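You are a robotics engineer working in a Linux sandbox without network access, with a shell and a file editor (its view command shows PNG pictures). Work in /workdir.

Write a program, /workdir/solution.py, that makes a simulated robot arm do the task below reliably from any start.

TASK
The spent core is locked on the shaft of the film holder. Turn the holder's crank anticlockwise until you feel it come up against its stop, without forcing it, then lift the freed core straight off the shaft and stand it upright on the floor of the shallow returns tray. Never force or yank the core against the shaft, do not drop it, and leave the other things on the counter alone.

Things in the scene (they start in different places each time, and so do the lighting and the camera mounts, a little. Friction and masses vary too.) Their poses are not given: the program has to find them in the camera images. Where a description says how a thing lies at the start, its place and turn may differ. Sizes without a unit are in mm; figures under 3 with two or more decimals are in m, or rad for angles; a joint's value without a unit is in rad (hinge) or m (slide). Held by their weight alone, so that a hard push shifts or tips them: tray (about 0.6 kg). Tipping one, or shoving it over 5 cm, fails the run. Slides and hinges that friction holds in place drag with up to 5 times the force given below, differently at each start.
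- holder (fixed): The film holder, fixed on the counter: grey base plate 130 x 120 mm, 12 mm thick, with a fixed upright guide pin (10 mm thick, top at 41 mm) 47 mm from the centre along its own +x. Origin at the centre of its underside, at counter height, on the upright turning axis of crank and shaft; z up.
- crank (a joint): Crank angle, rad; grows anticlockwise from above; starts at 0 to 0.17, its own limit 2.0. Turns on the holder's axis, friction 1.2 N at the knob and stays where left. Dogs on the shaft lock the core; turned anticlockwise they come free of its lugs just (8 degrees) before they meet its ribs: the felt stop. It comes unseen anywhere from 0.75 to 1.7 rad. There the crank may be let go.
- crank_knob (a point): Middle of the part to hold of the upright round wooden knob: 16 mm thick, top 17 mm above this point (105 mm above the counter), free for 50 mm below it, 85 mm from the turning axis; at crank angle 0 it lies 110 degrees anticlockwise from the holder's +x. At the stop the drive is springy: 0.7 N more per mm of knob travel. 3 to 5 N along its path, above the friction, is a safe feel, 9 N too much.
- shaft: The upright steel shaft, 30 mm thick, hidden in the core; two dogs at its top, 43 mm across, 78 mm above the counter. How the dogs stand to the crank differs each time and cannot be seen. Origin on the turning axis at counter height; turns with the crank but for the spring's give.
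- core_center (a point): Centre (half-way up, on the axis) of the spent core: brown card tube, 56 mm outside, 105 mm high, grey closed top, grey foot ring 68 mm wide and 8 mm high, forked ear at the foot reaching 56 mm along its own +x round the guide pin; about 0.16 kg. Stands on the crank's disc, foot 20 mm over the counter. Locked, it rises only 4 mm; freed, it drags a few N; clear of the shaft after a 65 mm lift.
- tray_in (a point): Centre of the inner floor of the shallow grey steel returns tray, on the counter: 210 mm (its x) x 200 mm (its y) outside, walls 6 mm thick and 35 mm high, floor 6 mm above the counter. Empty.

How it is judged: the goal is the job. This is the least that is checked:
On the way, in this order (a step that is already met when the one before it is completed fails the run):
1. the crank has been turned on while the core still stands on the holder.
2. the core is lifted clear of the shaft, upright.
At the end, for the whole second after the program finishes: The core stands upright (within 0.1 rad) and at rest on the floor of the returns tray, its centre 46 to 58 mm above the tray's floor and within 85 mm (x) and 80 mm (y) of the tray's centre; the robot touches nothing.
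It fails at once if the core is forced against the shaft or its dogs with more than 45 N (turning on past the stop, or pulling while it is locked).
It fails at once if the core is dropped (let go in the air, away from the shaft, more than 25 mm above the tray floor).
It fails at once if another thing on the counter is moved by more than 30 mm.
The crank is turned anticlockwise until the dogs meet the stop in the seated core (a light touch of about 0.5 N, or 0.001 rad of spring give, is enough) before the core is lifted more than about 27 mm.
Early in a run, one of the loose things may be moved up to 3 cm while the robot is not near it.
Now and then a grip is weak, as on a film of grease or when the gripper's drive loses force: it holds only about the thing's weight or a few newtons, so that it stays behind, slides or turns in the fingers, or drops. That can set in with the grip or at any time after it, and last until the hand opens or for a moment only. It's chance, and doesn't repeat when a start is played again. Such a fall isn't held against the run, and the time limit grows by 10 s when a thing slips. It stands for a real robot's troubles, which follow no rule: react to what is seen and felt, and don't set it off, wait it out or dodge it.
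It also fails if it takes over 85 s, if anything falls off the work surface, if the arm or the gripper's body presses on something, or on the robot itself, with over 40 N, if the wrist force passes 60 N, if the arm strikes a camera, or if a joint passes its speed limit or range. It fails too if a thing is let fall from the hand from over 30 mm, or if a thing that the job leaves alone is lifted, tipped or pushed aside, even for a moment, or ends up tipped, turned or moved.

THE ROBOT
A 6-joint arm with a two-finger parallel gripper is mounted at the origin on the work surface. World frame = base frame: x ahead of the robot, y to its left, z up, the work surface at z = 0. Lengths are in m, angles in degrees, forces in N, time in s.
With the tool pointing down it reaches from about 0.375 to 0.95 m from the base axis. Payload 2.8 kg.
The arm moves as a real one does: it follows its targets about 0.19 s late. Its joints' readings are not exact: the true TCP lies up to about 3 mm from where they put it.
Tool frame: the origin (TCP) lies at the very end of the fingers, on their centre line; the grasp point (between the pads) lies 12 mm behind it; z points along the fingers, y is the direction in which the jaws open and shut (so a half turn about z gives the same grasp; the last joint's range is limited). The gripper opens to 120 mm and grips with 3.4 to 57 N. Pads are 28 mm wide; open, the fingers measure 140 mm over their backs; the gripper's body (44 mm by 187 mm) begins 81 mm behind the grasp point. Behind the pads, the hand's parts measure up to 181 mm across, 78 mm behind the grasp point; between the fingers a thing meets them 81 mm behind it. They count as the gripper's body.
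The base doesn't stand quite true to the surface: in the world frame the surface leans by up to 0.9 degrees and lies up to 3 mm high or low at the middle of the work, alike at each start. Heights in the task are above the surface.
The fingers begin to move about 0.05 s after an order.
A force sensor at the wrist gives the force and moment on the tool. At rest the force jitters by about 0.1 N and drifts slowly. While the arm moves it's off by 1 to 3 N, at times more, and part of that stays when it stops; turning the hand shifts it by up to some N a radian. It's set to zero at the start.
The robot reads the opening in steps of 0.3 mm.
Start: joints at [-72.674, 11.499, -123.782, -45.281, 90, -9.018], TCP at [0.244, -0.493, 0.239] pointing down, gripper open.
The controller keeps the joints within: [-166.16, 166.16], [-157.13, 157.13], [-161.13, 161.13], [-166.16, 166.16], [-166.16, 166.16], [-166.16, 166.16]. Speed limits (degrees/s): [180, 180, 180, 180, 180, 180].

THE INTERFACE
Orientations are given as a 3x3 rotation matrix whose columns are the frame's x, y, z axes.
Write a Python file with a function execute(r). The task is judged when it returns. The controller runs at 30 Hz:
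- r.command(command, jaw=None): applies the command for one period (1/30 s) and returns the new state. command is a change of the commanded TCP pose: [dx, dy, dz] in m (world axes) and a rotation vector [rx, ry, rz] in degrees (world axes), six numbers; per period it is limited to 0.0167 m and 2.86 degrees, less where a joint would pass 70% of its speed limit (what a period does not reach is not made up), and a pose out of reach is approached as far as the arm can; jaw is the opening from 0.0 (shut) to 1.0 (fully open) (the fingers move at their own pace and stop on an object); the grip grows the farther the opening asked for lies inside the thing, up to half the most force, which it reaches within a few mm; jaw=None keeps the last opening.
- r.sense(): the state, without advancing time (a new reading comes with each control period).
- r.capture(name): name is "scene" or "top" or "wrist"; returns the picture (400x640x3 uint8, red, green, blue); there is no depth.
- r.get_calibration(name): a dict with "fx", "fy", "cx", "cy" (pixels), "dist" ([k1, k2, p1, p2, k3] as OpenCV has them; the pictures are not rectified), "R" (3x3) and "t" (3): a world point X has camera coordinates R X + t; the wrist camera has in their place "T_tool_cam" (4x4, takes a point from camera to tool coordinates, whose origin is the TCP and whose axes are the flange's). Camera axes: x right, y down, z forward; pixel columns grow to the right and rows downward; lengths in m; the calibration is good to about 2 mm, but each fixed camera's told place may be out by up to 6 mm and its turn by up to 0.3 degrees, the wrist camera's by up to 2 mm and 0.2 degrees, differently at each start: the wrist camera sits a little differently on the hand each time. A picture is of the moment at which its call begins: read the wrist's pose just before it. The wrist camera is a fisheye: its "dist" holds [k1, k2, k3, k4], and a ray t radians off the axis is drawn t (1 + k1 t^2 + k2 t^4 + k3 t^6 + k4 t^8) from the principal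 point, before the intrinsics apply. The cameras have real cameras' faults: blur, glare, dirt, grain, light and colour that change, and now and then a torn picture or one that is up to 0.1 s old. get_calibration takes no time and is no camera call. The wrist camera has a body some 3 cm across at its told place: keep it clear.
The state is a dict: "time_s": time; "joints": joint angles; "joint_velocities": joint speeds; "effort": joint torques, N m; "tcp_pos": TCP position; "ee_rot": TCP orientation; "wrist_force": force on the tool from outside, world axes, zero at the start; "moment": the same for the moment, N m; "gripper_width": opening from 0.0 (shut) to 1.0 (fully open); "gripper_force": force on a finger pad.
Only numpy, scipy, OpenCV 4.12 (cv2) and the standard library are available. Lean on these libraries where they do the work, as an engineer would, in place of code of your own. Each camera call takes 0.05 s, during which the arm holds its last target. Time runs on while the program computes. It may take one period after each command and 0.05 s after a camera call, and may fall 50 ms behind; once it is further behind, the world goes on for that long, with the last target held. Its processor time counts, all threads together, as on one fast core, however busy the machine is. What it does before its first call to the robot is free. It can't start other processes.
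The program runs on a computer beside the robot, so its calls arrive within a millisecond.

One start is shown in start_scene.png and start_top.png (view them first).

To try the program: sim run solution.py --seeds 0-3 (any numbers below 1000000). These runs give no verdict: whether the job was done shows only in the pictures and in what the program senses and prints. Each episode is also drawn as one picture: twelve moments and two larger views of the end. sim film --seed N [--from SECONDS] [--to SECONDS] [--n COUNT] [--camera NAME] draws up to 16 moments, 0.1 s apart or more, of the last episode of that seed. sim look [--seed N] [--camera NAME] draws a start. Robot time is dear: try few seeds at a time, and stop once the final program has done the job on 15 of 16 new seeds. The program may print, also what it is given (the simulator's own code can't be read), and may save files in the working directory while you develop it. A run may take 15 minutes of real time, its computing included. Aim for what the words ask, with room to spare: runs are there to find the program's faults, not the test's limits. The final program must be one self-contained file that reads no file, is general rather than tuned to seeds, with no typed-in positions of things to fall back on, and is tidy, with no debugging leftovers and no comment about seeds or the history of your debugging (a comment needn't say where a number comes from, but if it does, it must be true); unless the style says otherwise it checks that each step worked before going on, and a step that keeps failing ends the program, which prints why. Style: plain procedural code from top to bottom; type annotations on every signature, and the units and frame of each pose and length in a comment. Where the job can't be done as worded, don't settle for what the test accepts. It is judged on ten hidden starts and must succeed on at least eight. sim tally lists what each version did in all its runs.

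View /workdir/start_scene.png

View /workdir/start_top.png

```bash
cd /workdir; ls -la; sim --help; sim run --help; sim look --help; sim film --help; nproc; python3 -V
```

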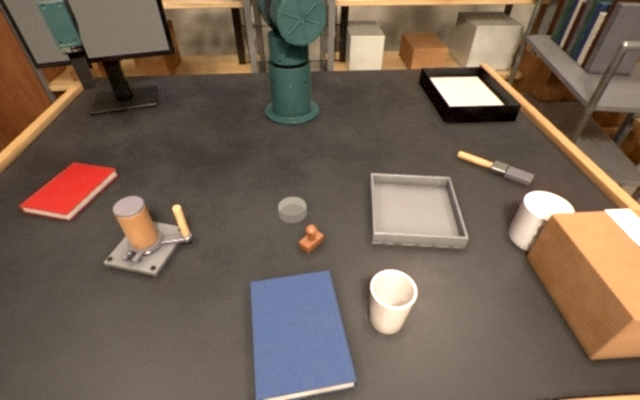

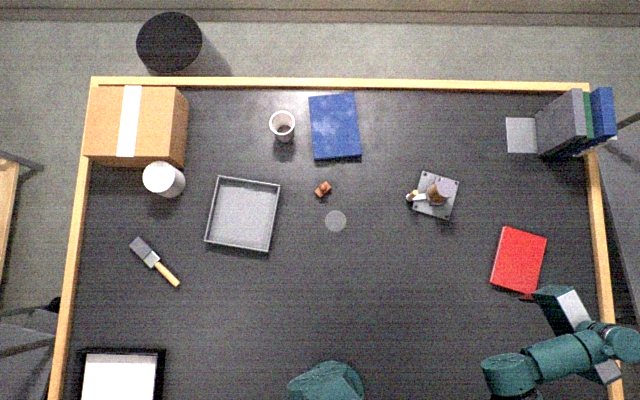

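```text
total 872
drwxr-xr-x  3 agent agent   4096 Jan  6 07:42 .
drwxr-xr-x 23 root  root    4096 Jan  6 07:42 ..
drwxr-xr-x  2 agent agent   4096 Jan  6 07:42 pics
-rw-r--r--  1 agent agent 382115 Jan  1  1970 start_scene.png
-rw-r--r--  1 agent agent 493132 Jan  1  1970 start_top.png
usage: sim [-h] {run,look,film,tally} ...

positional arguments:
  {run,look,film,tally}

options:
  -h, --help            show this help message and exit
usage: sim run [-h] [--seeds SEEDS] [--film] program

positional arguments:
  program

options:
  -h, --help     show this help message and exit
  --seeds SEEDS
  --film
usage: sim look [-h] [--seed SEED] [--camera CAMERA]

options:
  -h, --help       show this help message and exit
  --seed SEED
  --camera CAMERA
usage: sim film [-h] [--seed SEED] [--from START] [--to STOP] [--n N]
                [--camera CAMERA]

options:
  -h, --help       show this help message and exit
  --seed SEED
  --from START
  --to STOP
  --n N
  --camera CAMERA
4
Python 3.13.15
```

```bash
cd /workdir; for s in 1 2 3 4 5 6; do sim look --seed $s --camera top; sim look --seed $s --camera scene; done; sim look --seed 1 --camera wrist; ls pics; sim tally
```

```text
picture: /workdir/pics/look_1.png
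picture: /workdir/pics/look_2.png
picture: /workdir/pics/look_3.png
picture: /workdir/pics/look_4.png
picture: /workdir/pics/look_5.png
picture: /workdir/pics/look_6.png
picture: /workdir/pics/look_7.png
picture: /workdir/pics/look_8.png
picture: /workdir/pics/look_9.png
picture: /workdir/pics/look_10.png
picture: /workdir/pics/look_11.png
picture: /workdir/pics/look_12.png
picture: /workdir/pics/look_13.png
look_1.png
look_10.png
look_11.png
look_12.png
look_13.png
look_2.png
look_3.png
look_4.png
look_5.png
look_6.png
look_7.png
look_8.png
look_9.png
no runs yet
```

```bash
cd /workdir; python3 -c "
import cv2,numpy as np
im=[cv2.imread(f'pics/look_{i}.png') for i in range(1,14)]
print(im[0].shape)
cv2.imwrite('a.png',np.vstack([np.hstack(im[i:i+2]) for i in (0,2,4)]))
cv2.imwrite('b.png',np.vstack([np.hstack(im[i:i+2]) for i in (6,8,10)]))
"
```

View /workdir/a.png

View /workdir/b.png

View /workdir/pics/look_13.png

```text
(400, 640, 3)
```

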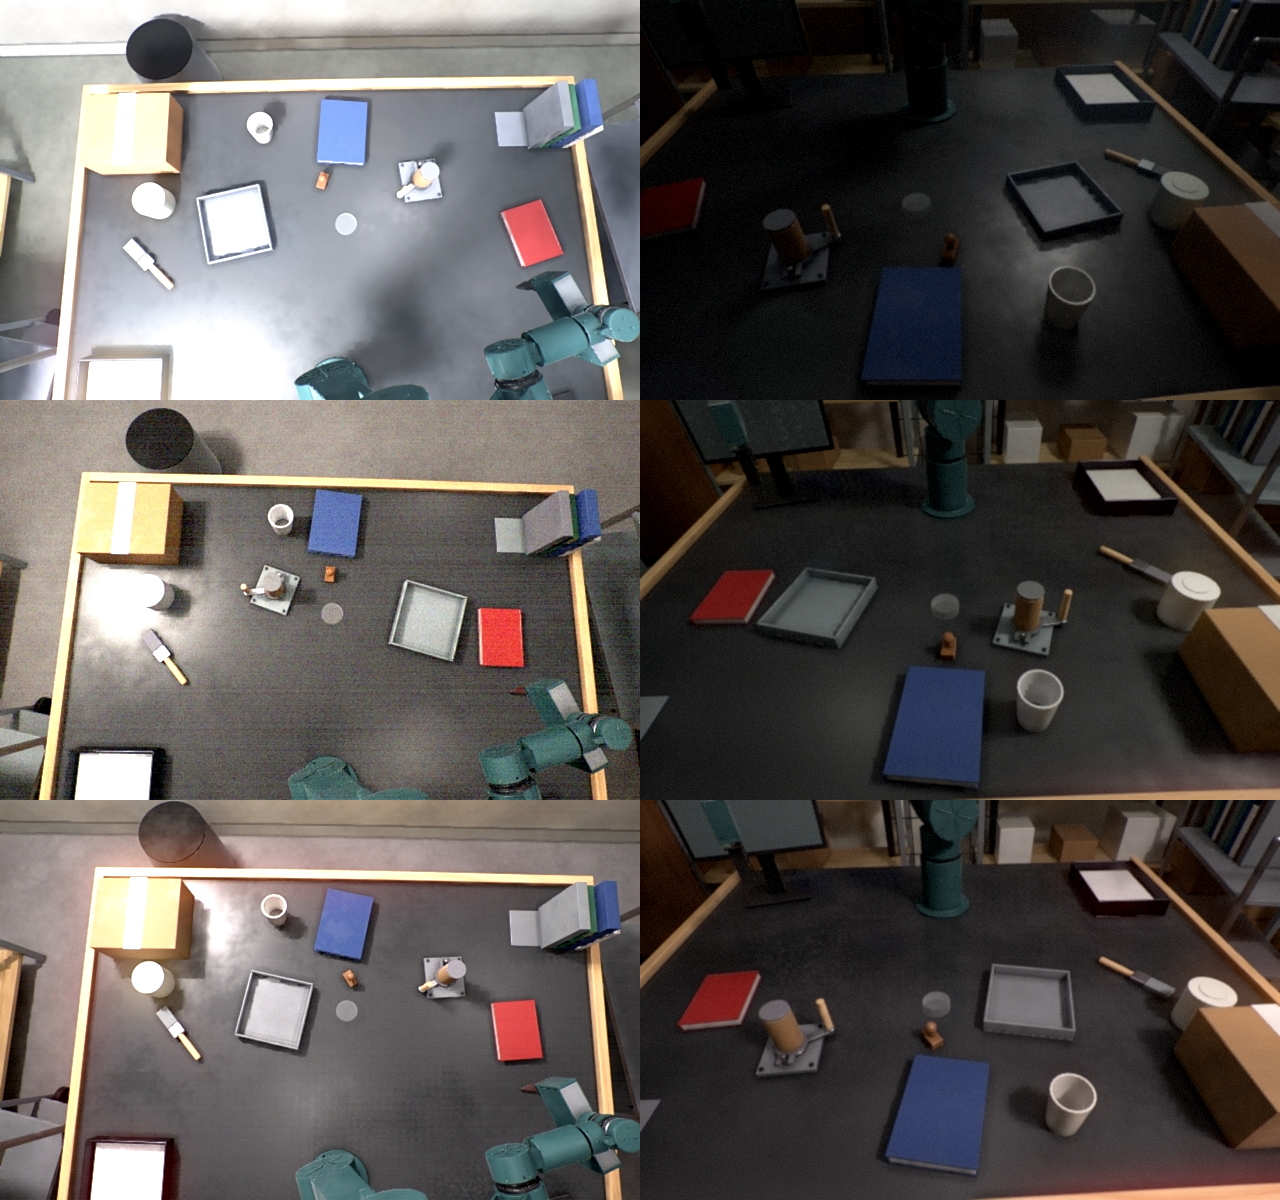

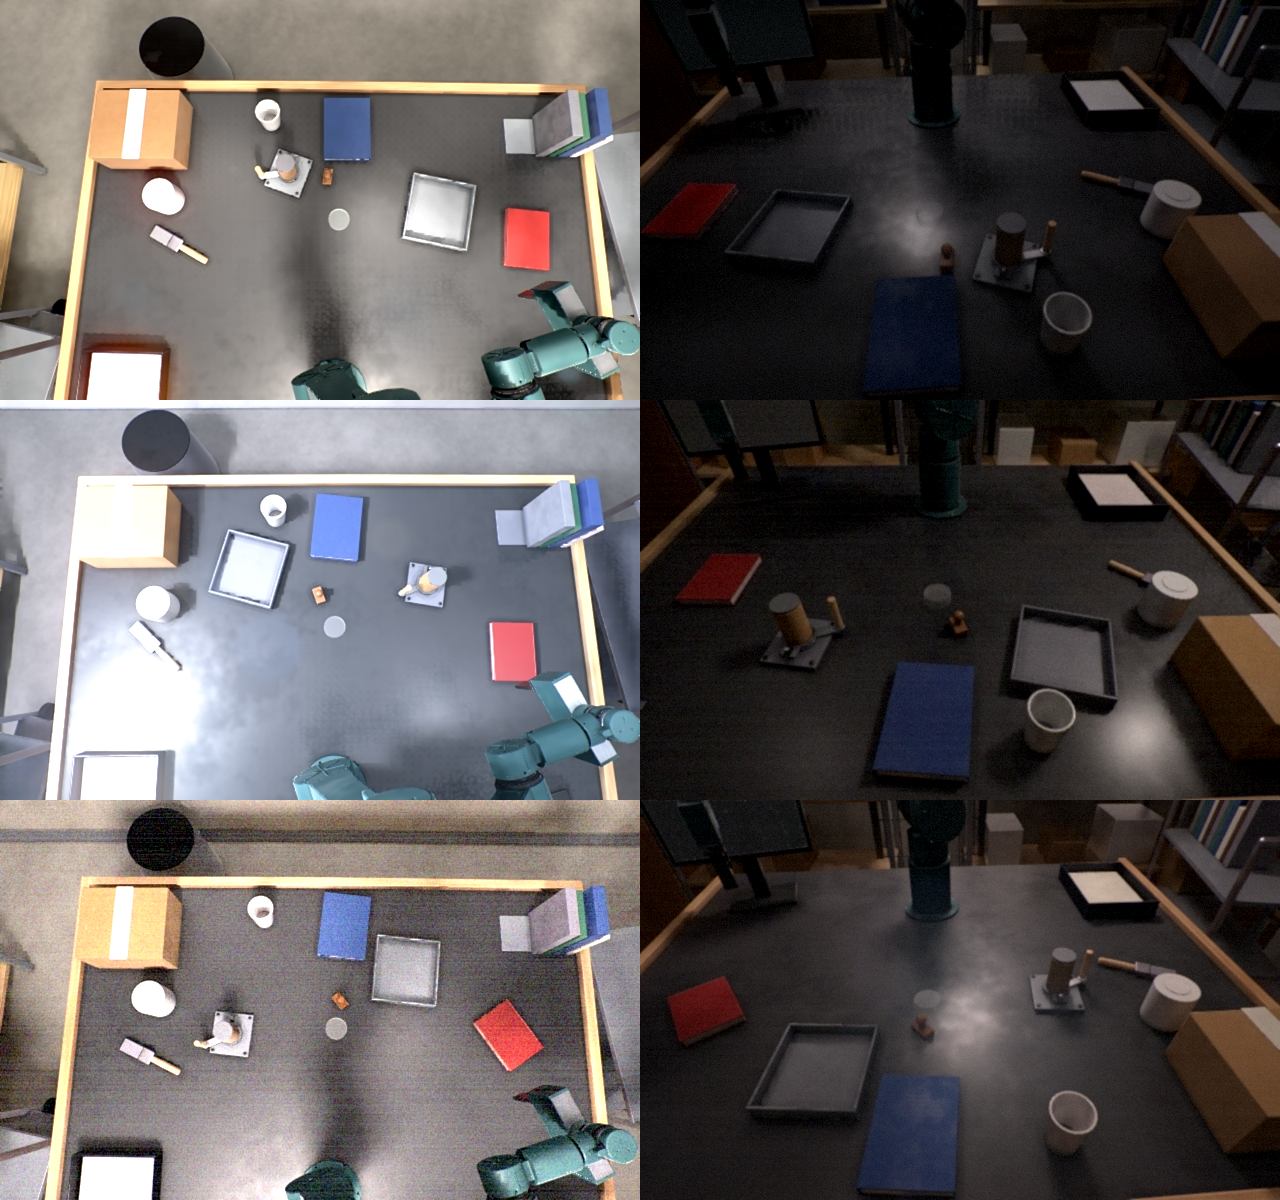

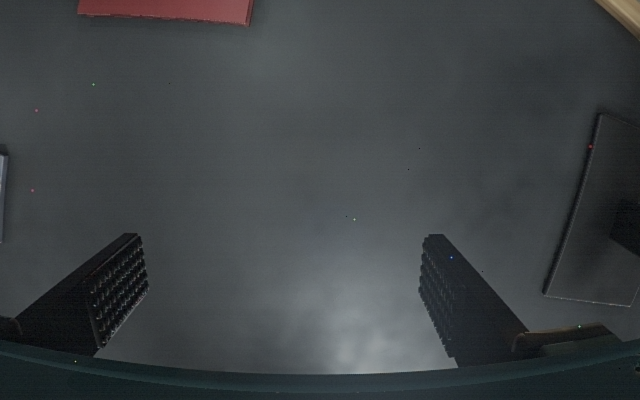

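```bash
cd /workdir; mkdir -p data; cat > probe.py <<'E'
import numpy as np, cv2, pickle, time, os, glob
def execute(r):
    d={}
    s=r.sense(); print(s)
    for n in ('scene','top','wrist'):
        c=r.get_calibration(n); print(n,c)
        d[n]=(c,[r.capture(n) for _ in range(3)])
    d['s']=s
    pickle.dump(d,open(f'data/p_{time.time():.3f}.pkl','wb'))
E
sim run probe.py --seeds 0; ls data pics
```

```text
seed 0: ran (1.75 s)
  peaks (forces smoothed over 0.04 s; joint_speed as a share of its limit): {'wrist_N': 0.25, 'joint_speed': 0.0}
  printed:
    {'time_s': 0.0, 'joints': array([ -72.67804753,   11.51324141, -124.15619955,  -45.01552092,
             89.99727445,   -9.02167502]), 'joint_velocities': array([ 0.05075018, -0.01028303, -0.1748633 , -0.00862399, -0.12281918,
           -0.01255282]), 'effort': array([ 6.58709475e-02, -4.11400714e+01,  1.52578866e+01, -3.82718758e+00,
            9.38035444e-03,  1.33607365e-02]), 'tcp_pos': array([ 0.24272059, -0.48865966,  0.2344685 ]), 'ee_rot': array([[ 0.44373451, -0.89615168, -0.00344347],
           [-0.89608731, -0.44374445,  0.01088104],
           [-0.01127908, -0.00174264, -0.99993487]]), 'wrist_force': array([0., 0., 0.]), 'moment': array([-3.60222632e-05, -5.06844752e-04,  3.06595662e-04]), 'gripper_force': 0.0, 'gripper_width': 1.0001332445036641}
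    scene {'fx': 358.1666666666667, 'fy': 358.00000000000006, 'cx': 320.3333333333333, 'cy': 199.83333333333334, 'dist': array([-0.028 ,  0.0185,  0.    ,  0.    ,  0.    ]), 'R': array([[ 0.03961619,  0.99919629,  0.00611076],
           [ 0.68796689, -0.02284035, -0.72538258],
           [-0.72466   ,  0.0329409 , -0.68831881]]), 't': array([-0.07150965, -0.32376131,  1.23560706])}
    top {'fx': 391.42, 'fy': 390.97, 'cx': 319.06, 'cy': 198.53, 'dist': array([-0.05472,  0.0615 ,  0.0004 ,  0.00075, -0.02051]), 'R': array([[-0.00729307, -0.99997233,  0.00146567],
           [-0.98556552,  0.00694007, -0.1691521 ],
           [ 0.16913725, -0.00267815, -0.98558887]]), 't': array([0.038808  , 0.56409275, 1.12324169])}
    wrist {'fx': 419.3, 'fy': 419.0, 'cx': 319.5, 'cy': 199.5, 'dist': array([-0.012,  0.   ,  0.   ,  0.   ]), 'T_tool_cam': array([[ 7.82242087e-04, -9.68173932e-01, -2.50277096e-01,
             7.04699322e-02],
           [ 9.99999693e-01,  7.46859140e-04,  2.36347221e-04,
             1.49833584e-02],
           [-4.19034816e-05, -2.50277204e-01,  9.68174219e-01,
            -1.63920889e-01],
           [ 0.00000000e+00,  0.00000000e+00,  0.00000000e+00,
             1.00000000e+00]])}
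1 run
data:
p_1799221484.688.pkl

pics:
look_1.png
look_10.png
look_11.png
look_12.png
look_13.png
look_2.png
look_3.png
look_4.png
look_5.png
look_6.png
look_7.png
look_8.png
look_9.png
```

```bash
cd /workdir; sed -i 's/; print(s)//; s/; print(n,c)//' probe.py; sim run probe.py --seeds 1-15 | grep -c ran; cat > v.py <<'E'
import pickle,glob,cv2,numpy as np
fs=sorted(glob.glob('data/p_*'))
print(len(fs))
def rect(img,c,z):
    xs=np.arange(1.05,0.25,-0.003); ys=np.arange(0.65,-0.65,-0.003)
    X,Y=np.meshgrid(xs,ys,indexing='ij'); P=np.stack([X,Y,X*0+z],-1).reshape(-1,3)
    K=np.array([[c['fx'],0,c['cx']],[0,c['fy'],c['cy']],[0,0,1]])
    uv=cv2.projectPoints(P,cv2.Rodrigues(c['R'])[0],c['t'],K,c['dist'])[0].reshape(*X.shape,2).astype('f4')
    return cv2.remap(img,uv,None,cv2.INTER_LINEAR)
o=[]
for f in fs:
    d=pickle.load(open(f,'rb')); c,im=d['top']
    o.append(rect(np.median(im,0).astype('u1'),c,0.012)[...,::-1])
cv2.imwrite('a.png',np.vstack([np.hstack(o[i:i+4]) for i in range(0,16,4)]))
E
python3 v.py
```

View /workdir/a.png

```text
15
16
```

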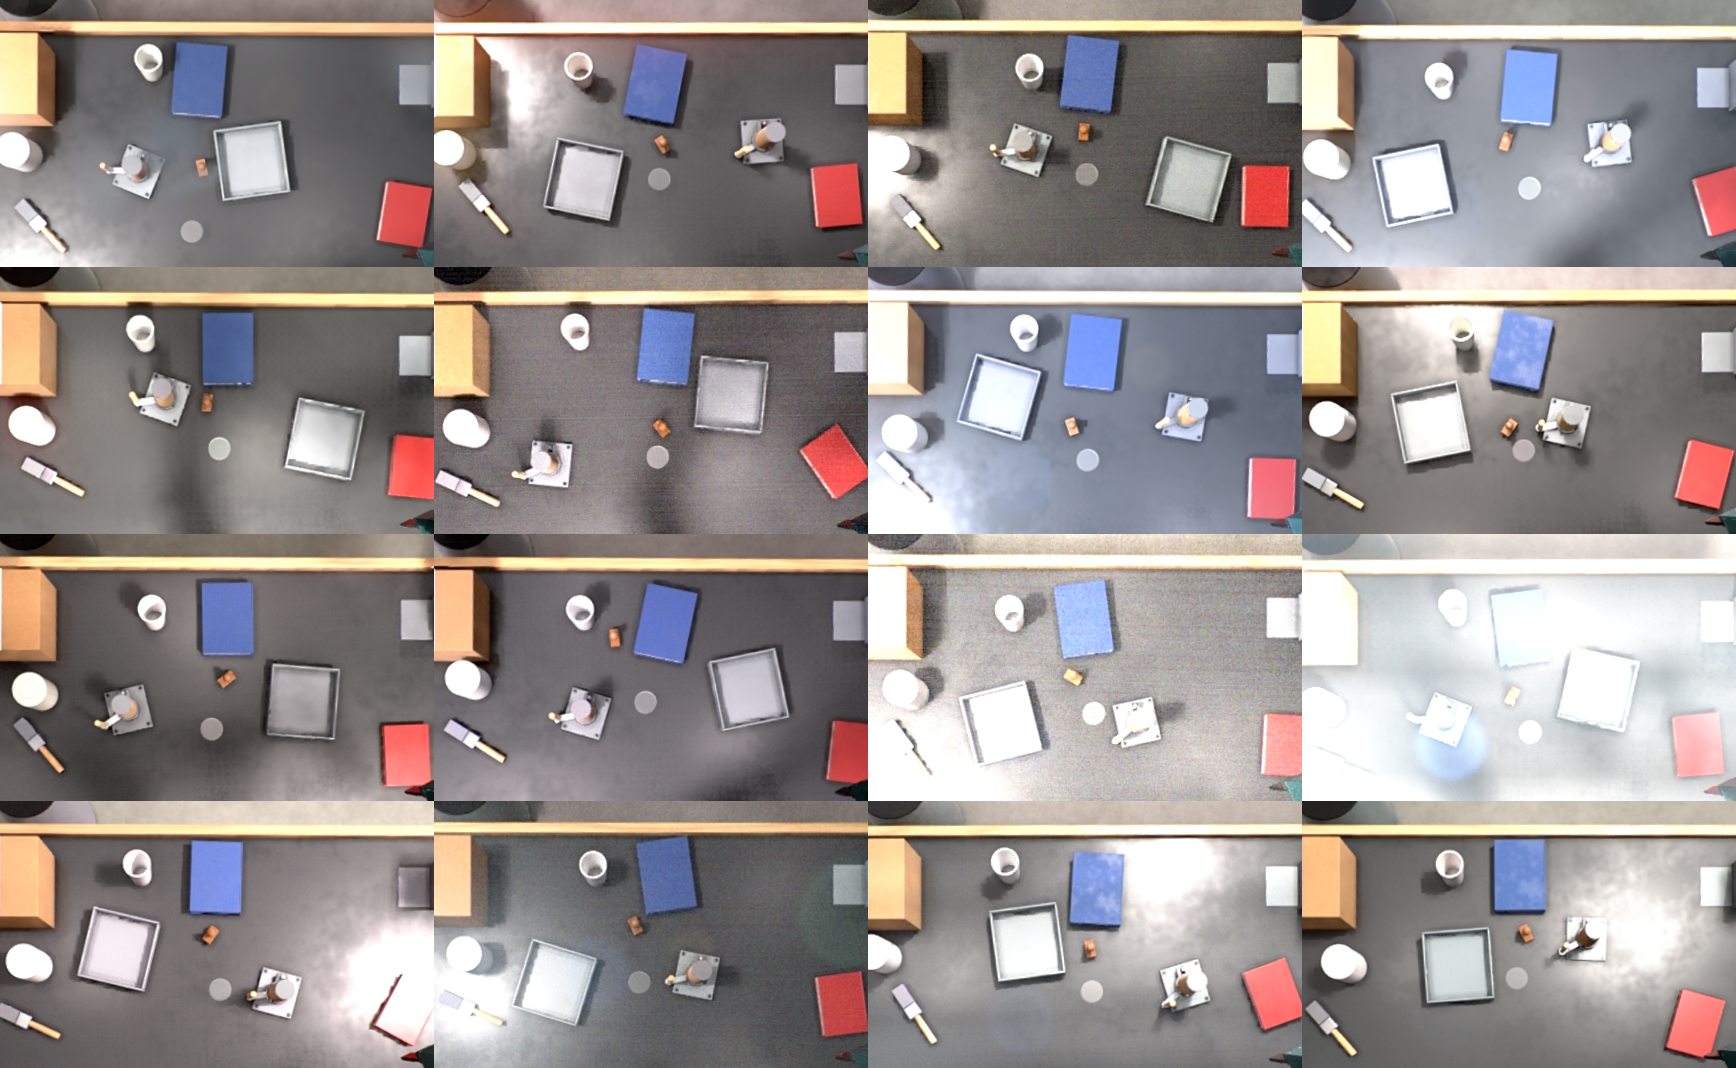

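```bash
cd /workdir; cat > vis.py <<'E'
import numpy as np, cv2
from scipy.spatial.transform import Rotation
from scipy.optimize import least_squares
from scipy.ndimage import map_coordinates
def project(view,P):
    C=P.reshape(-1,3)@view['R'].T+view['t']
    K=np.array([[view['fx'],0,view['cx']],[0,view['fy'],view['cy']],[0,0,1.]])
    if len(view['dist'])==4:
        uv=cv2.fisheye.projectPoints(C[None],np.zeros(3),np.zeros(3),K,view['dist'])[0]
    else:
        uv=cv2.projectPoints(C,np.zeros(3),np.zeros(3),K,view['dist'])[0]
    return uv.reshape(*P.shape[:-1],2)
CELL=0.004
GX=np.arange(0.25,1.0,CELL); GY=np.arange(-0.65,0.65,CELL)
def edge_field(view,z):
    X,Y=np.meshgrid(GX,GY,indexing='ij')
    uv=project(view,np.stack([X,Y,X*0+z],-1)).astype('f4')
    plan=cv2.remap(view['image'],uv,None,cv2.INTER_LINEAR,borderMode=cv2.BORDER_REPLICATE)
    plan=cv2.GaussianBlur(plan,(0,0),0.7)
    g=cv2.Sobel(plan,cv2.CV_32F,0,1)+1j*cv2.Sobel(plan,cv2.CV_32F,1,0)
    p=(abs(g)**2).sum(-1)
    f=(g**2).sum(-1)/(p+10*np.median(p)+1e-3)
    return f
def rectangle(sx,sy,n=30):
    u=(np.arange(n)+.5)/n-.5; h=np.full(n,.5)
    p=np.r_[u*sx+1j*h*sy,u*sx-1j*h*sy,h*sx+1j*u*sy,-h*sx+1j*u*sy]
    return p,np.repeat([1j,-1j,1,-1],n)
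def circle(r,n=40):
    d=np.exp(2j*np.pi*np.arange(n)/n); return r*d,d
def match(f,p,n):
    k=np.zeros((81,81),complex)
    np.add.at(k,(np.rint(p.real/CELL).astype(int)+40,np.rint(p.imag/CELL).astype(int)+40),n**2/len(p))
    return sum(cv2.filter2D(part(f).astype('f4'),-1,part(k).astype('f4'),borderType=cv2.BORDER_CONSTANT) for part in (np.real,np.imag))
def find(views,size,z,extra=0):
    f=sum(edge_field(v,z) for v in views)/len(views)
    p,n=rectangle(*size)
    yaws=np.radians(np.arange(-45,45,4))
    S=np.array([cv2.GaussianBlur(match(f,p*np.exp(1j*a),n*np.exp(1j*a))+extra,(0,0),.8) for a in yaws])
    k,i,j=np.unravel_index(S.argmax(),S.shape)
    M=S.max(0); M[max(i-10,0):i+10,max(j-10,0):j+10]=0
    return np.array([GX[i],GY[j],yaws[k]]),S.max(),M.max()
E
cat > t1.py <<'E'
from vis import *
import pickle,glob,time
o=[]
for f in sorted(glob.glob('data/p_*')):
    d=pickle.load(open(f,'rb'))
    V=[dict(d[n][0],image=np.median(d[n][1],0).astype('f4')) for n in('top','scene')]
    t=time.process_time()
    T=find(V,(.204,.194),.033)
    e=match(sum(edge_field(v,.125) for v in V)/2,*circle(.028))
    H=find(V,(.13,.12),.010,0.5*e)
    print(T[0].round(3),'%.2f %.2f'%T[1:],H[0].round(3),'%.2f %.2f'%H[1:],'%.2f'%(time.process_time()-t))
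    im=V[1]['image']; im=(255*(im/255)**.6).astype('u1')[...,::-1].copy()
    for q,s,z in((T[0],(.21,.2),.035),(H[0],(.13,.12),.012)):
        p=rectangle(*s,8)[0]*np.exp(1j*q[2])+q[0]+1j*q[1]
        for u in project(V[1],np.c_[p.real,p.imag,p.real*0+z]): cv2.circle(im,tuple(u.round().astype(int)),1,(0,255,0),-1)
    o.append(im[110:350,60:540])
cv2.imwrite('a.png',np.vstack([np.hstack(o[i:i+4]) for i in range(0,16,4)]))
E
python3 t1.py
```

View /workdir/a.png

```text
[ 0.562 -0.106  0.122] 0.79 0.50 [ 0.534  0.234 -0.367] 0.57 0.41 0.64
[ 0.514  0.198 -0.227] 0.76 0.49 [ 0.63  -0.33   0.052] 0.81 0.49 0.61
[ 0.51  -0.306 -0.297] 0.72 0.48 [ 0.602  0.178 -0.297] 0.85 0.47 0.60
[0.51  0.298 0.192] 0.79 0.44 [ 0.634 -0.278  0.122] 0.64 0.45 0.60
[ 0.538 -0.314 -0.227] 0.71 0.34 [ 0.658  0.158 -0.367] 0.83 0.38 0.55
[ 0.67  -0.23  -0.087] 0.66 0.36 [ 0.462  0.302 -0.087] 0.78 0.43 0.55
[ 0.658  0.25  -0.297] 0.79 0.44 [ 0.606 -0.302 -0.157] 0.87 0.44 0.56
[0.578 0.262 0.192] 0.74 0.52 [ 0.586 -0.142 -0.227] 0.86 0.46 0.56
[ 0.558 -0.246 -0.087] 0.73 0.44 [0.534 0.266 0.192] 0.79 0.47 0.56
[ 0.59  -0.286  0.192] 0.72 0.44 [ 0.514  0.198 -0.297] 0.79 0.43 0.56
[0.478 0.246 0.262] 0.73 0.45 [ 0.486 -0.154  0.192] 0.79 0.36 0.56
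[ 0.59  -0.234 -0.227] 0.63 0.36 [ 0.498  0.218 -0.367] 0.61 0.37 0.56
[ 0.606  0.29  -0.227] 0.75 0.51 [ 0.482 -0.182 -0.297] 0.79 0.52 0.57
[ 0.506  0.282 -0.297] 0.78 0.47 [ 0.526 -0.138 -0.157] 0.82 0.43 0.55
[0.626 0.174 0.122] 0.70 0.43 [ 0.502 -0.302  0.262] 0.74 0.41 0.61
[0.558 0.182 0.052] 0.68 0.45 [ 0.642 -0.202 -0.017] 0.71 0.43 0.56
```

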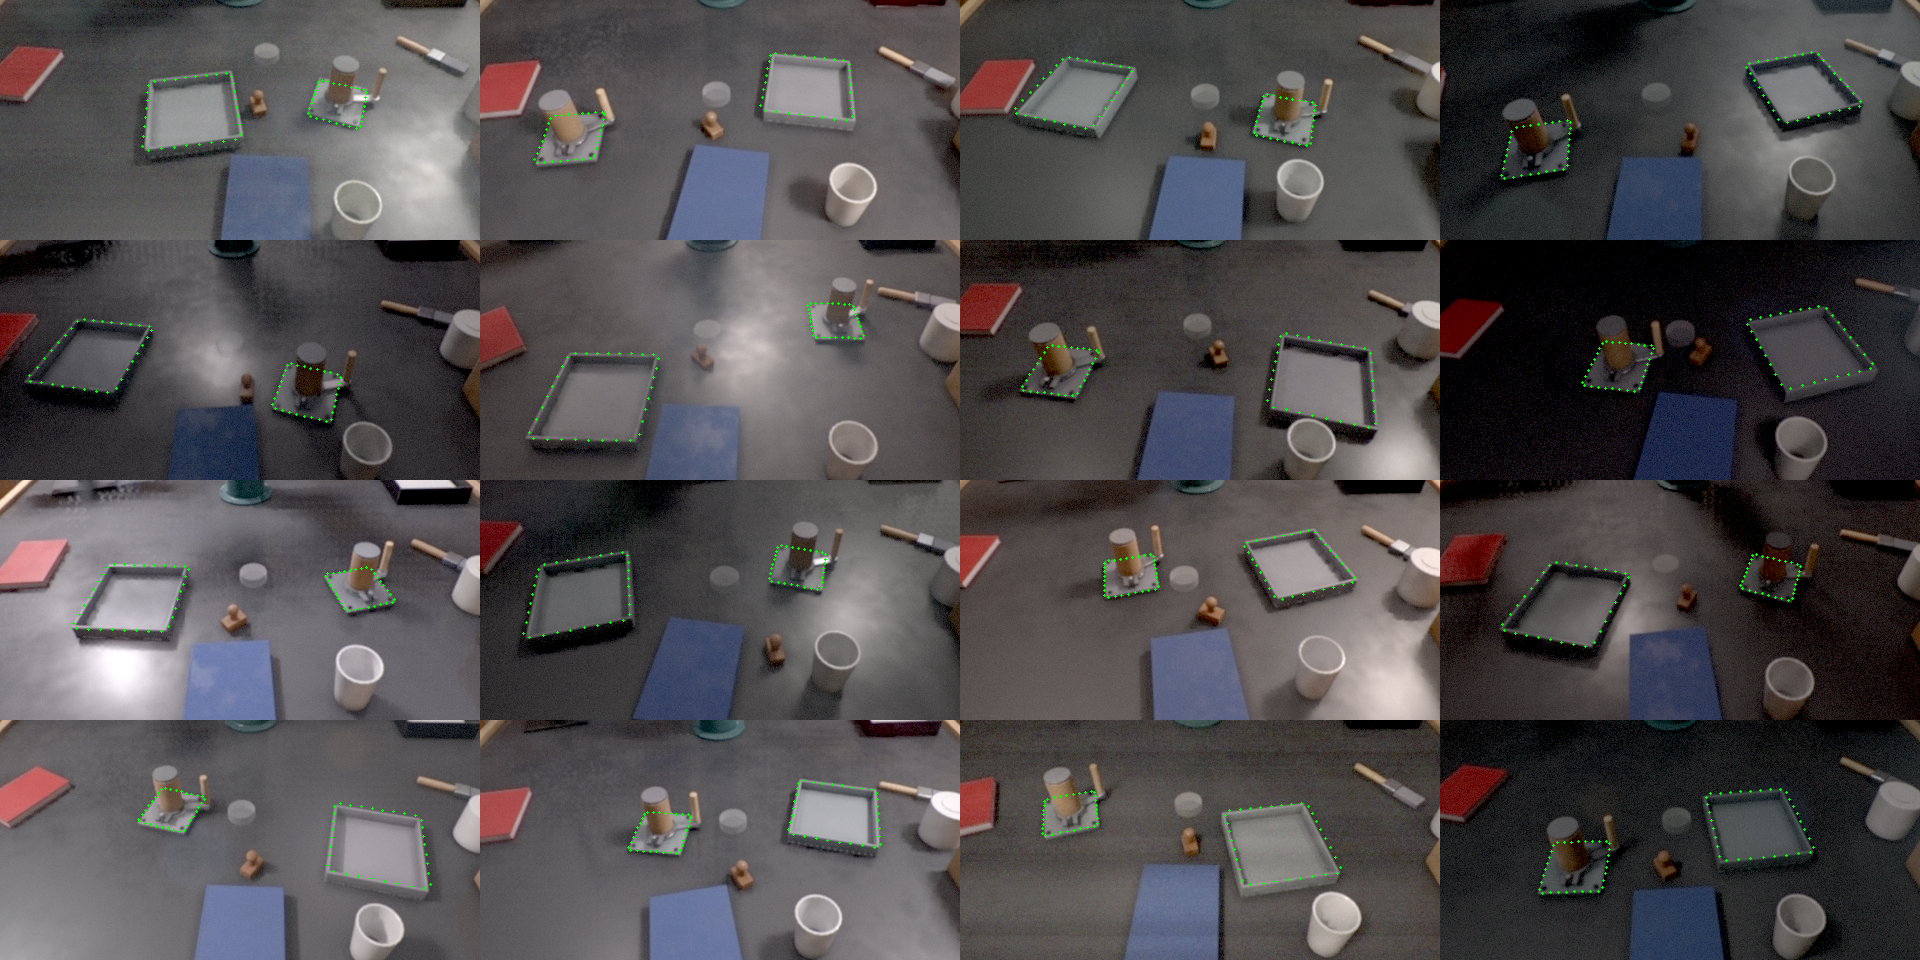

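```bash
cd /workdir; cat vis.py > probe2.py; cat >> probe2.py <<'E'
import pickle,time
def down(yaw):
    c,s=np.cos(yaw),np.sin(yaw); return np.array([[c,s,0],[s,-c,0],[0,0,-1.]])
def move(r,p,R,v=.25,w=60):
    s=r.sense(); d=p-s['tcp_pos']; rv=Rotation.from_matrix(R@s['ee_rot'].T).as_rotvec(degrees=True)
    n=int(30*max(np.linalg.norm(d)/v*1.5,np.linalg.norm(rv)/w*1.5,.3))
    u=np.linspace(0,1,n+1); u=np.diff(u*u*(3-2*u))
    for k in u: r.command(np.r_[d,rv]*k)
    for k in range(24):
        s=r.command(np.zeros(6))
        if k in(5,8,11,14,23): print(k,((s['tcp_pos']-p)*1e3).round(2),Rotation.from_matrix(R@s['ee_rot'].T).as_rotvec(degrees=True).round(2),s['wrist_force'].round(2))
def wrist(r):
    s=r.sense(); c=dict(r.get_calibration('wrist')); im=r.capture('wrist')
    T=np.eye(4);T[:3,:3]=s['ee_rot'];T[:3,3]=s['tcp_pos'];T=np.linalg.inv(T@c['T_tool_cam'])
    return dict(c,R=T[:3,:3],t=T[:3,3],image=np.median([im,r.capture('wrist'),r.capture('wrist')],0).astype('f4'),s=s)
def execute(r):
    V=[dict(r.get_calibration(n),image=np.median([r.capture(n) for _ in range(3)],0).astype('f4')) for n in('top','scene')]
    e=match(sum(edge_field(v,.125) for v in V)/2,*circle(.028))
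    H=find(V,(.13,.12),.010,0.5*e)[0]
    a=H[2]+np.radians(115); rad=np.array([np.cos(a),np.sin(a),0]); tan=np.array([-rad[1],rad[0],0]); c=np.r_[H[:2],0]
    W=[]
    for dr,dt,z in((.05,-.05,.22),(.05,.06,.2),(.085,0,.15)):
        move(r,c+rad*dr+tan*dt+[0,0,z],down(a-np.pi)); W.append(wrist(r))
    pickle.dump((V,H,W),open(f'data/w_{time.time():.3f}.pkl','wb'))
E
sim run probe2.py --seeds 0-3; python3 -c "
import pickle,glob,cv2,numpy as np
cv2.imwrite('a.png',np.vstack([np.hstack([w['image'][...,::-1] for w in pickle.load(open(f,'rb'))[2]]) for f in sorted(glob.glob('data/w_*'))]))"
```

View /workdir/a.png

```text
seed 0: ran (10.9 s, 0.22 s of it while the program computed)
  peaks (forces smoothed over 0.04 s; joint_speed as a share of its limit): {'wrist_N': 1.83, 'joint_speed': 0.23}
  printed:
    5 [ 1.07 -4.74  3.88] [ 0.65 -0.07 -0.02] [ 0.37 -0.52  0.27]
    8 [ 1.23 -4.47  3.94] [ 0.65 -0.06  0.  ] [ 0.31 -0.32  0.29]
    11 [ 1.31 -4.37  3.98] [ 0.65 -0.06  0.01] [ 0.22 -0.17  0.17]
    14 [ 1.33 -4.29  3.99] [ 0.64 -0.06  0.  ] [ 0.34 -0.04 -0.03]
    23 [ 1.36 -4.23  3.99] [ 0.64 -0.05  0.  ] [ 0.29 -0.11 -0.05]
    5 [ 3.49 -0.11 -0.85] [ 0.27 -0.22 -0.04] [-0.1   0.16  0.85]
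    8 [ 1.84 -0.09 -0.42] [ 0.15 -0.09 -0.  ] [ 0.25 -0.17  0.25]
    11 [ 1.01 -0.15 -0.28] [ 0.09 -0.05  0.01] [ 0.35 -0.02 -0.04]
    14 [ 0.56 -0.16 -0.19] [ 0.06 -0.03  0.01] [0.38 0.02 0.01]
    23 [ 0.1  -0.05 -0.04] [ 0.01 -0.01  0.01] [0.45 0.06 0.08]
    5 [-4.59 -2.58  1.66] [ 0.06 -0.15 -0.01] [-0.23  0.44 -0.98]
    8 [-1.96 -1.01  1.16] [ 0.01 -0.02 -0.01] [-0.6  -0.46 -0.06]
    11 [-0.96 -0.44  0.84] [-0.01  0.02 -0.  ] [-0.09 -0.56  0.21]
    14 [-0.54 -0.23  0.52] [-0.01  0.02 -0.  ] [ 0.28 -0.3   0.21]
    23 [-0.16 -0.03  0.04] [-0.  0. -0.] [ 0.21 -0.17  0.18]
seed 1: ran (8.76 s, 0.21 s of it while the program computed)
  peaks (forces smoothed over 0.04 s; joint_speed as a share of its limit): {'wrist_N': 2.12, 'joint_speed': 0.15}
  printed:
    5 [ 0.52 -4.72  3.86] [0.59 0.25 0.02] [ 0.62  0.12 -0.44]
    8 [ 0.92 -4.53  3.95] [0.59 0.25 0.02] [0.34 0.19 0.09]
    11 [ 1.13 -4.45  4.01] [0.6  0.25 0.02] [0.09 0.11 0.04]
    14 [ 1.2  -4.36  4.  ] [0.59 0.25 0.01] [ 0.07  0.1  -0.22]
    23 [ 1.31 -4.22  3.98] [0.59 0.25 0.  ] [0.07 0.29 0.09]
    5 [ 2.94  2.04 -0.75] [-0.   -0.24 -0.04] [-0.22  0.63 -0.84]
    8 [ 1.49  0.95 -0.3 ] [ 0.01 -0.11 -0.05] [ 0.08 -0.29  0.24]
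    11 [ 0.79  0.59 -0.2 ] [ 0.01 -0.06 -0.05] [ 0.16 -0.01  0.14]
    14 [ 0.44  0.32 -0.1 ] [ 0.01 -0.04 -0.04] [0.57 0.01 0.34]
    23 [ 0.08  0.04 -0.  ] [ 0.   -0.01 -0.01] [0.21 0.02 0.09]
    5 [-1.49 -2.53  1.99] [-0.05 -0.01 -0.04] [-0.71 -0.99  1.05]
    8 [-0.48 -1.09  1.1 ] [-0.02  0.05  0.01] [ 0.09  0.37 -0.44]
    11 [-0.15 -0.63  0.76] [-0.01  0.06  0.03] [-0.06  0.01  0.13]
    14 [-0.09 -0.4   0.48] [-0.01  0.05  0.03] [ 0.11 -0.1   0.16]
    23 [-0.07  0.06  0.01] [-0.03  0.02  0.01] [0.11 0.03 0.46]
seed 2: ran (10.77 s, 0.22 s of it while the program computed)
  peaks (forces smoothed over 0.04 s; joint_speed as a share of its limit): {'wrist_N': 1.81, 'joint_speed': 0.23}
  printed:
    5 [ 1.02 -4.71  3.9 ] [ 0.64 -0.01 -0.01] [-0.07  0.03 -0.11]
    8 [ 1.19 -4.45  3.94] [ 0.64 -0.01  0.01] [ 0.09 -0.48  0.24]
    11 [ 1.29 -4.36  4.  ] [ 0.64 -0.01  0.01] [-0.16 -0.51  0.27]
    14 [ 1.28 -4.3   3.99] [ 0.64 -0.01  0.01] [-0.25 -0.17  0.22]
    23 [ 1.31 -4.2   3.93] [ 0.64 -0.01  0.  ] [ 0.03 -0.37  0.12]
    5 [ 3.6  -0.15 -0.97] [ 0.26 -0.27 -0.01] [-0.28 -0.8   0.97]
    8 [ 1.96 -0.17 -0.45] [ 0.15 -0.11  0.  ] [-0.34  0.01  0.28]
    11 [ 1.06 -0.18 -0.29] [ 0.09 -0.06  0.01] [ 0.15 -0.19  0.19]
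    14 [ 0.61 -0.15 -0.15] [ 0.05 -0.03  0.01] [ 0.07 -0.1   0.34]
    23 [ 0.17 -0.05  0.03] [0.01 0.   0.01] [-0.18 -0.03  0.09]
    5 [-4.47 -2.34  1.68] [ 0.05 -0.15 -0.02] [ 0.66 -0.03 -1.03]
    8 [-1.85 -0.88  1.2 ] [ 0.   -0.01 -0.01] [ 0.4  -0.6   0.19]
    11 [-0.91 -0.44  0.84] [-0.    0.02 -0.  ] [-0.05 -0.27  0.06]
    14 [-0.46 -0.25  0.57] [-0.    0.03  0.  ] [-0.1  -0.26  0.21]
    23 [-0.2   0.09  0.04] [-0.03 -0.01 -0.  ] [-0.08 -0.28  0.1 ]
seed 3: ran (8.62 s, 0.21 s of it while the program computed)
  peaks (forces smoothed over 0.04 s; joint_speed as a share of its limit): {'wrist_N': 2.14, 'joint_speed': 0.15}
  printed:
    5 [ 0.52 -4.73  4.05] [0.61 0.23 0.01] [-0.06  0.01  0.25]
    8 [ 0.93 -4.56  4.06] [0.62 0.22 0.03] [-0.22 -0.21 -0.07]
    11 [ 1.1  -4.45  4.08] [0.62 0.22 0.02] [-0.09 -0.05 -0.02]
    14 [ 1.18 -4.38  4.06] [0.62 0.21 0.02] [ 0.05 -0.02  0.  ]
    23 [ 1.28 -4.24  4.  ] [0.61 0.21 0.01] [-0.12 -0.12  0.02]
    5 [ 3.13  1.96 -0.88] [-0.02 -0.26 -0.05] [ 0.31 -0.51 -0.02]
    8 [ 1.6   0.91 -0.33] [ 0.01 -0.12 -0.06] [-0.09 -0.84  0.05]
    11 [ 0.82  0.54 -0.24] [ 0.01 -0.07 -0.05] [ 0.31 -0.14 -0.04]
    14 [ 0.45  0.36 -0.13] [ 0.01 -0.04 -0.04] [-0.03  0.13  0.07]
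    23 [ 0.08  0.03 -0.  ] [ 0.   -0.01 -0.01] [ 0.27 -0.35  0.21]
    5 [-1.69 -1.98  1.53] [-0.07 -0.04 -0.06] [-0.01  0.36  0.21]
    8 [-0.62 -0.8   0.81] [-0.02  0.02 -0.01] [0.02 0.3  0.08]
    11 [-0.29 -0.47  0.57] [-0.01  0.04  0.02] [0.14 0.15 0.19]
    14 [-0.24 -0.29  0.34] [-0.01  0.04  0.03] [-0.23 -0.1   0.05]
    23 [-0.18  0.08 -0.06] [-0.03  0.01  0.01] [-0.3  -0.26 -0.02]
seed 0 drawn, picture: /workdir/pics/film_20_0.png
seed 1 drawn, picture: /workdir/pics/film_20_1.png
seed 2 drawn, picture: /workdir/pics/film_20_2.png
seed 3 drawn, picture: /workdir/pics/film_20_3.png
4 run
[ WARN:0@0.045] global loadsave.cpp:1063 imwrite_ Unsupported depth image for selected encoder is fallbacked to CV_8U.
```

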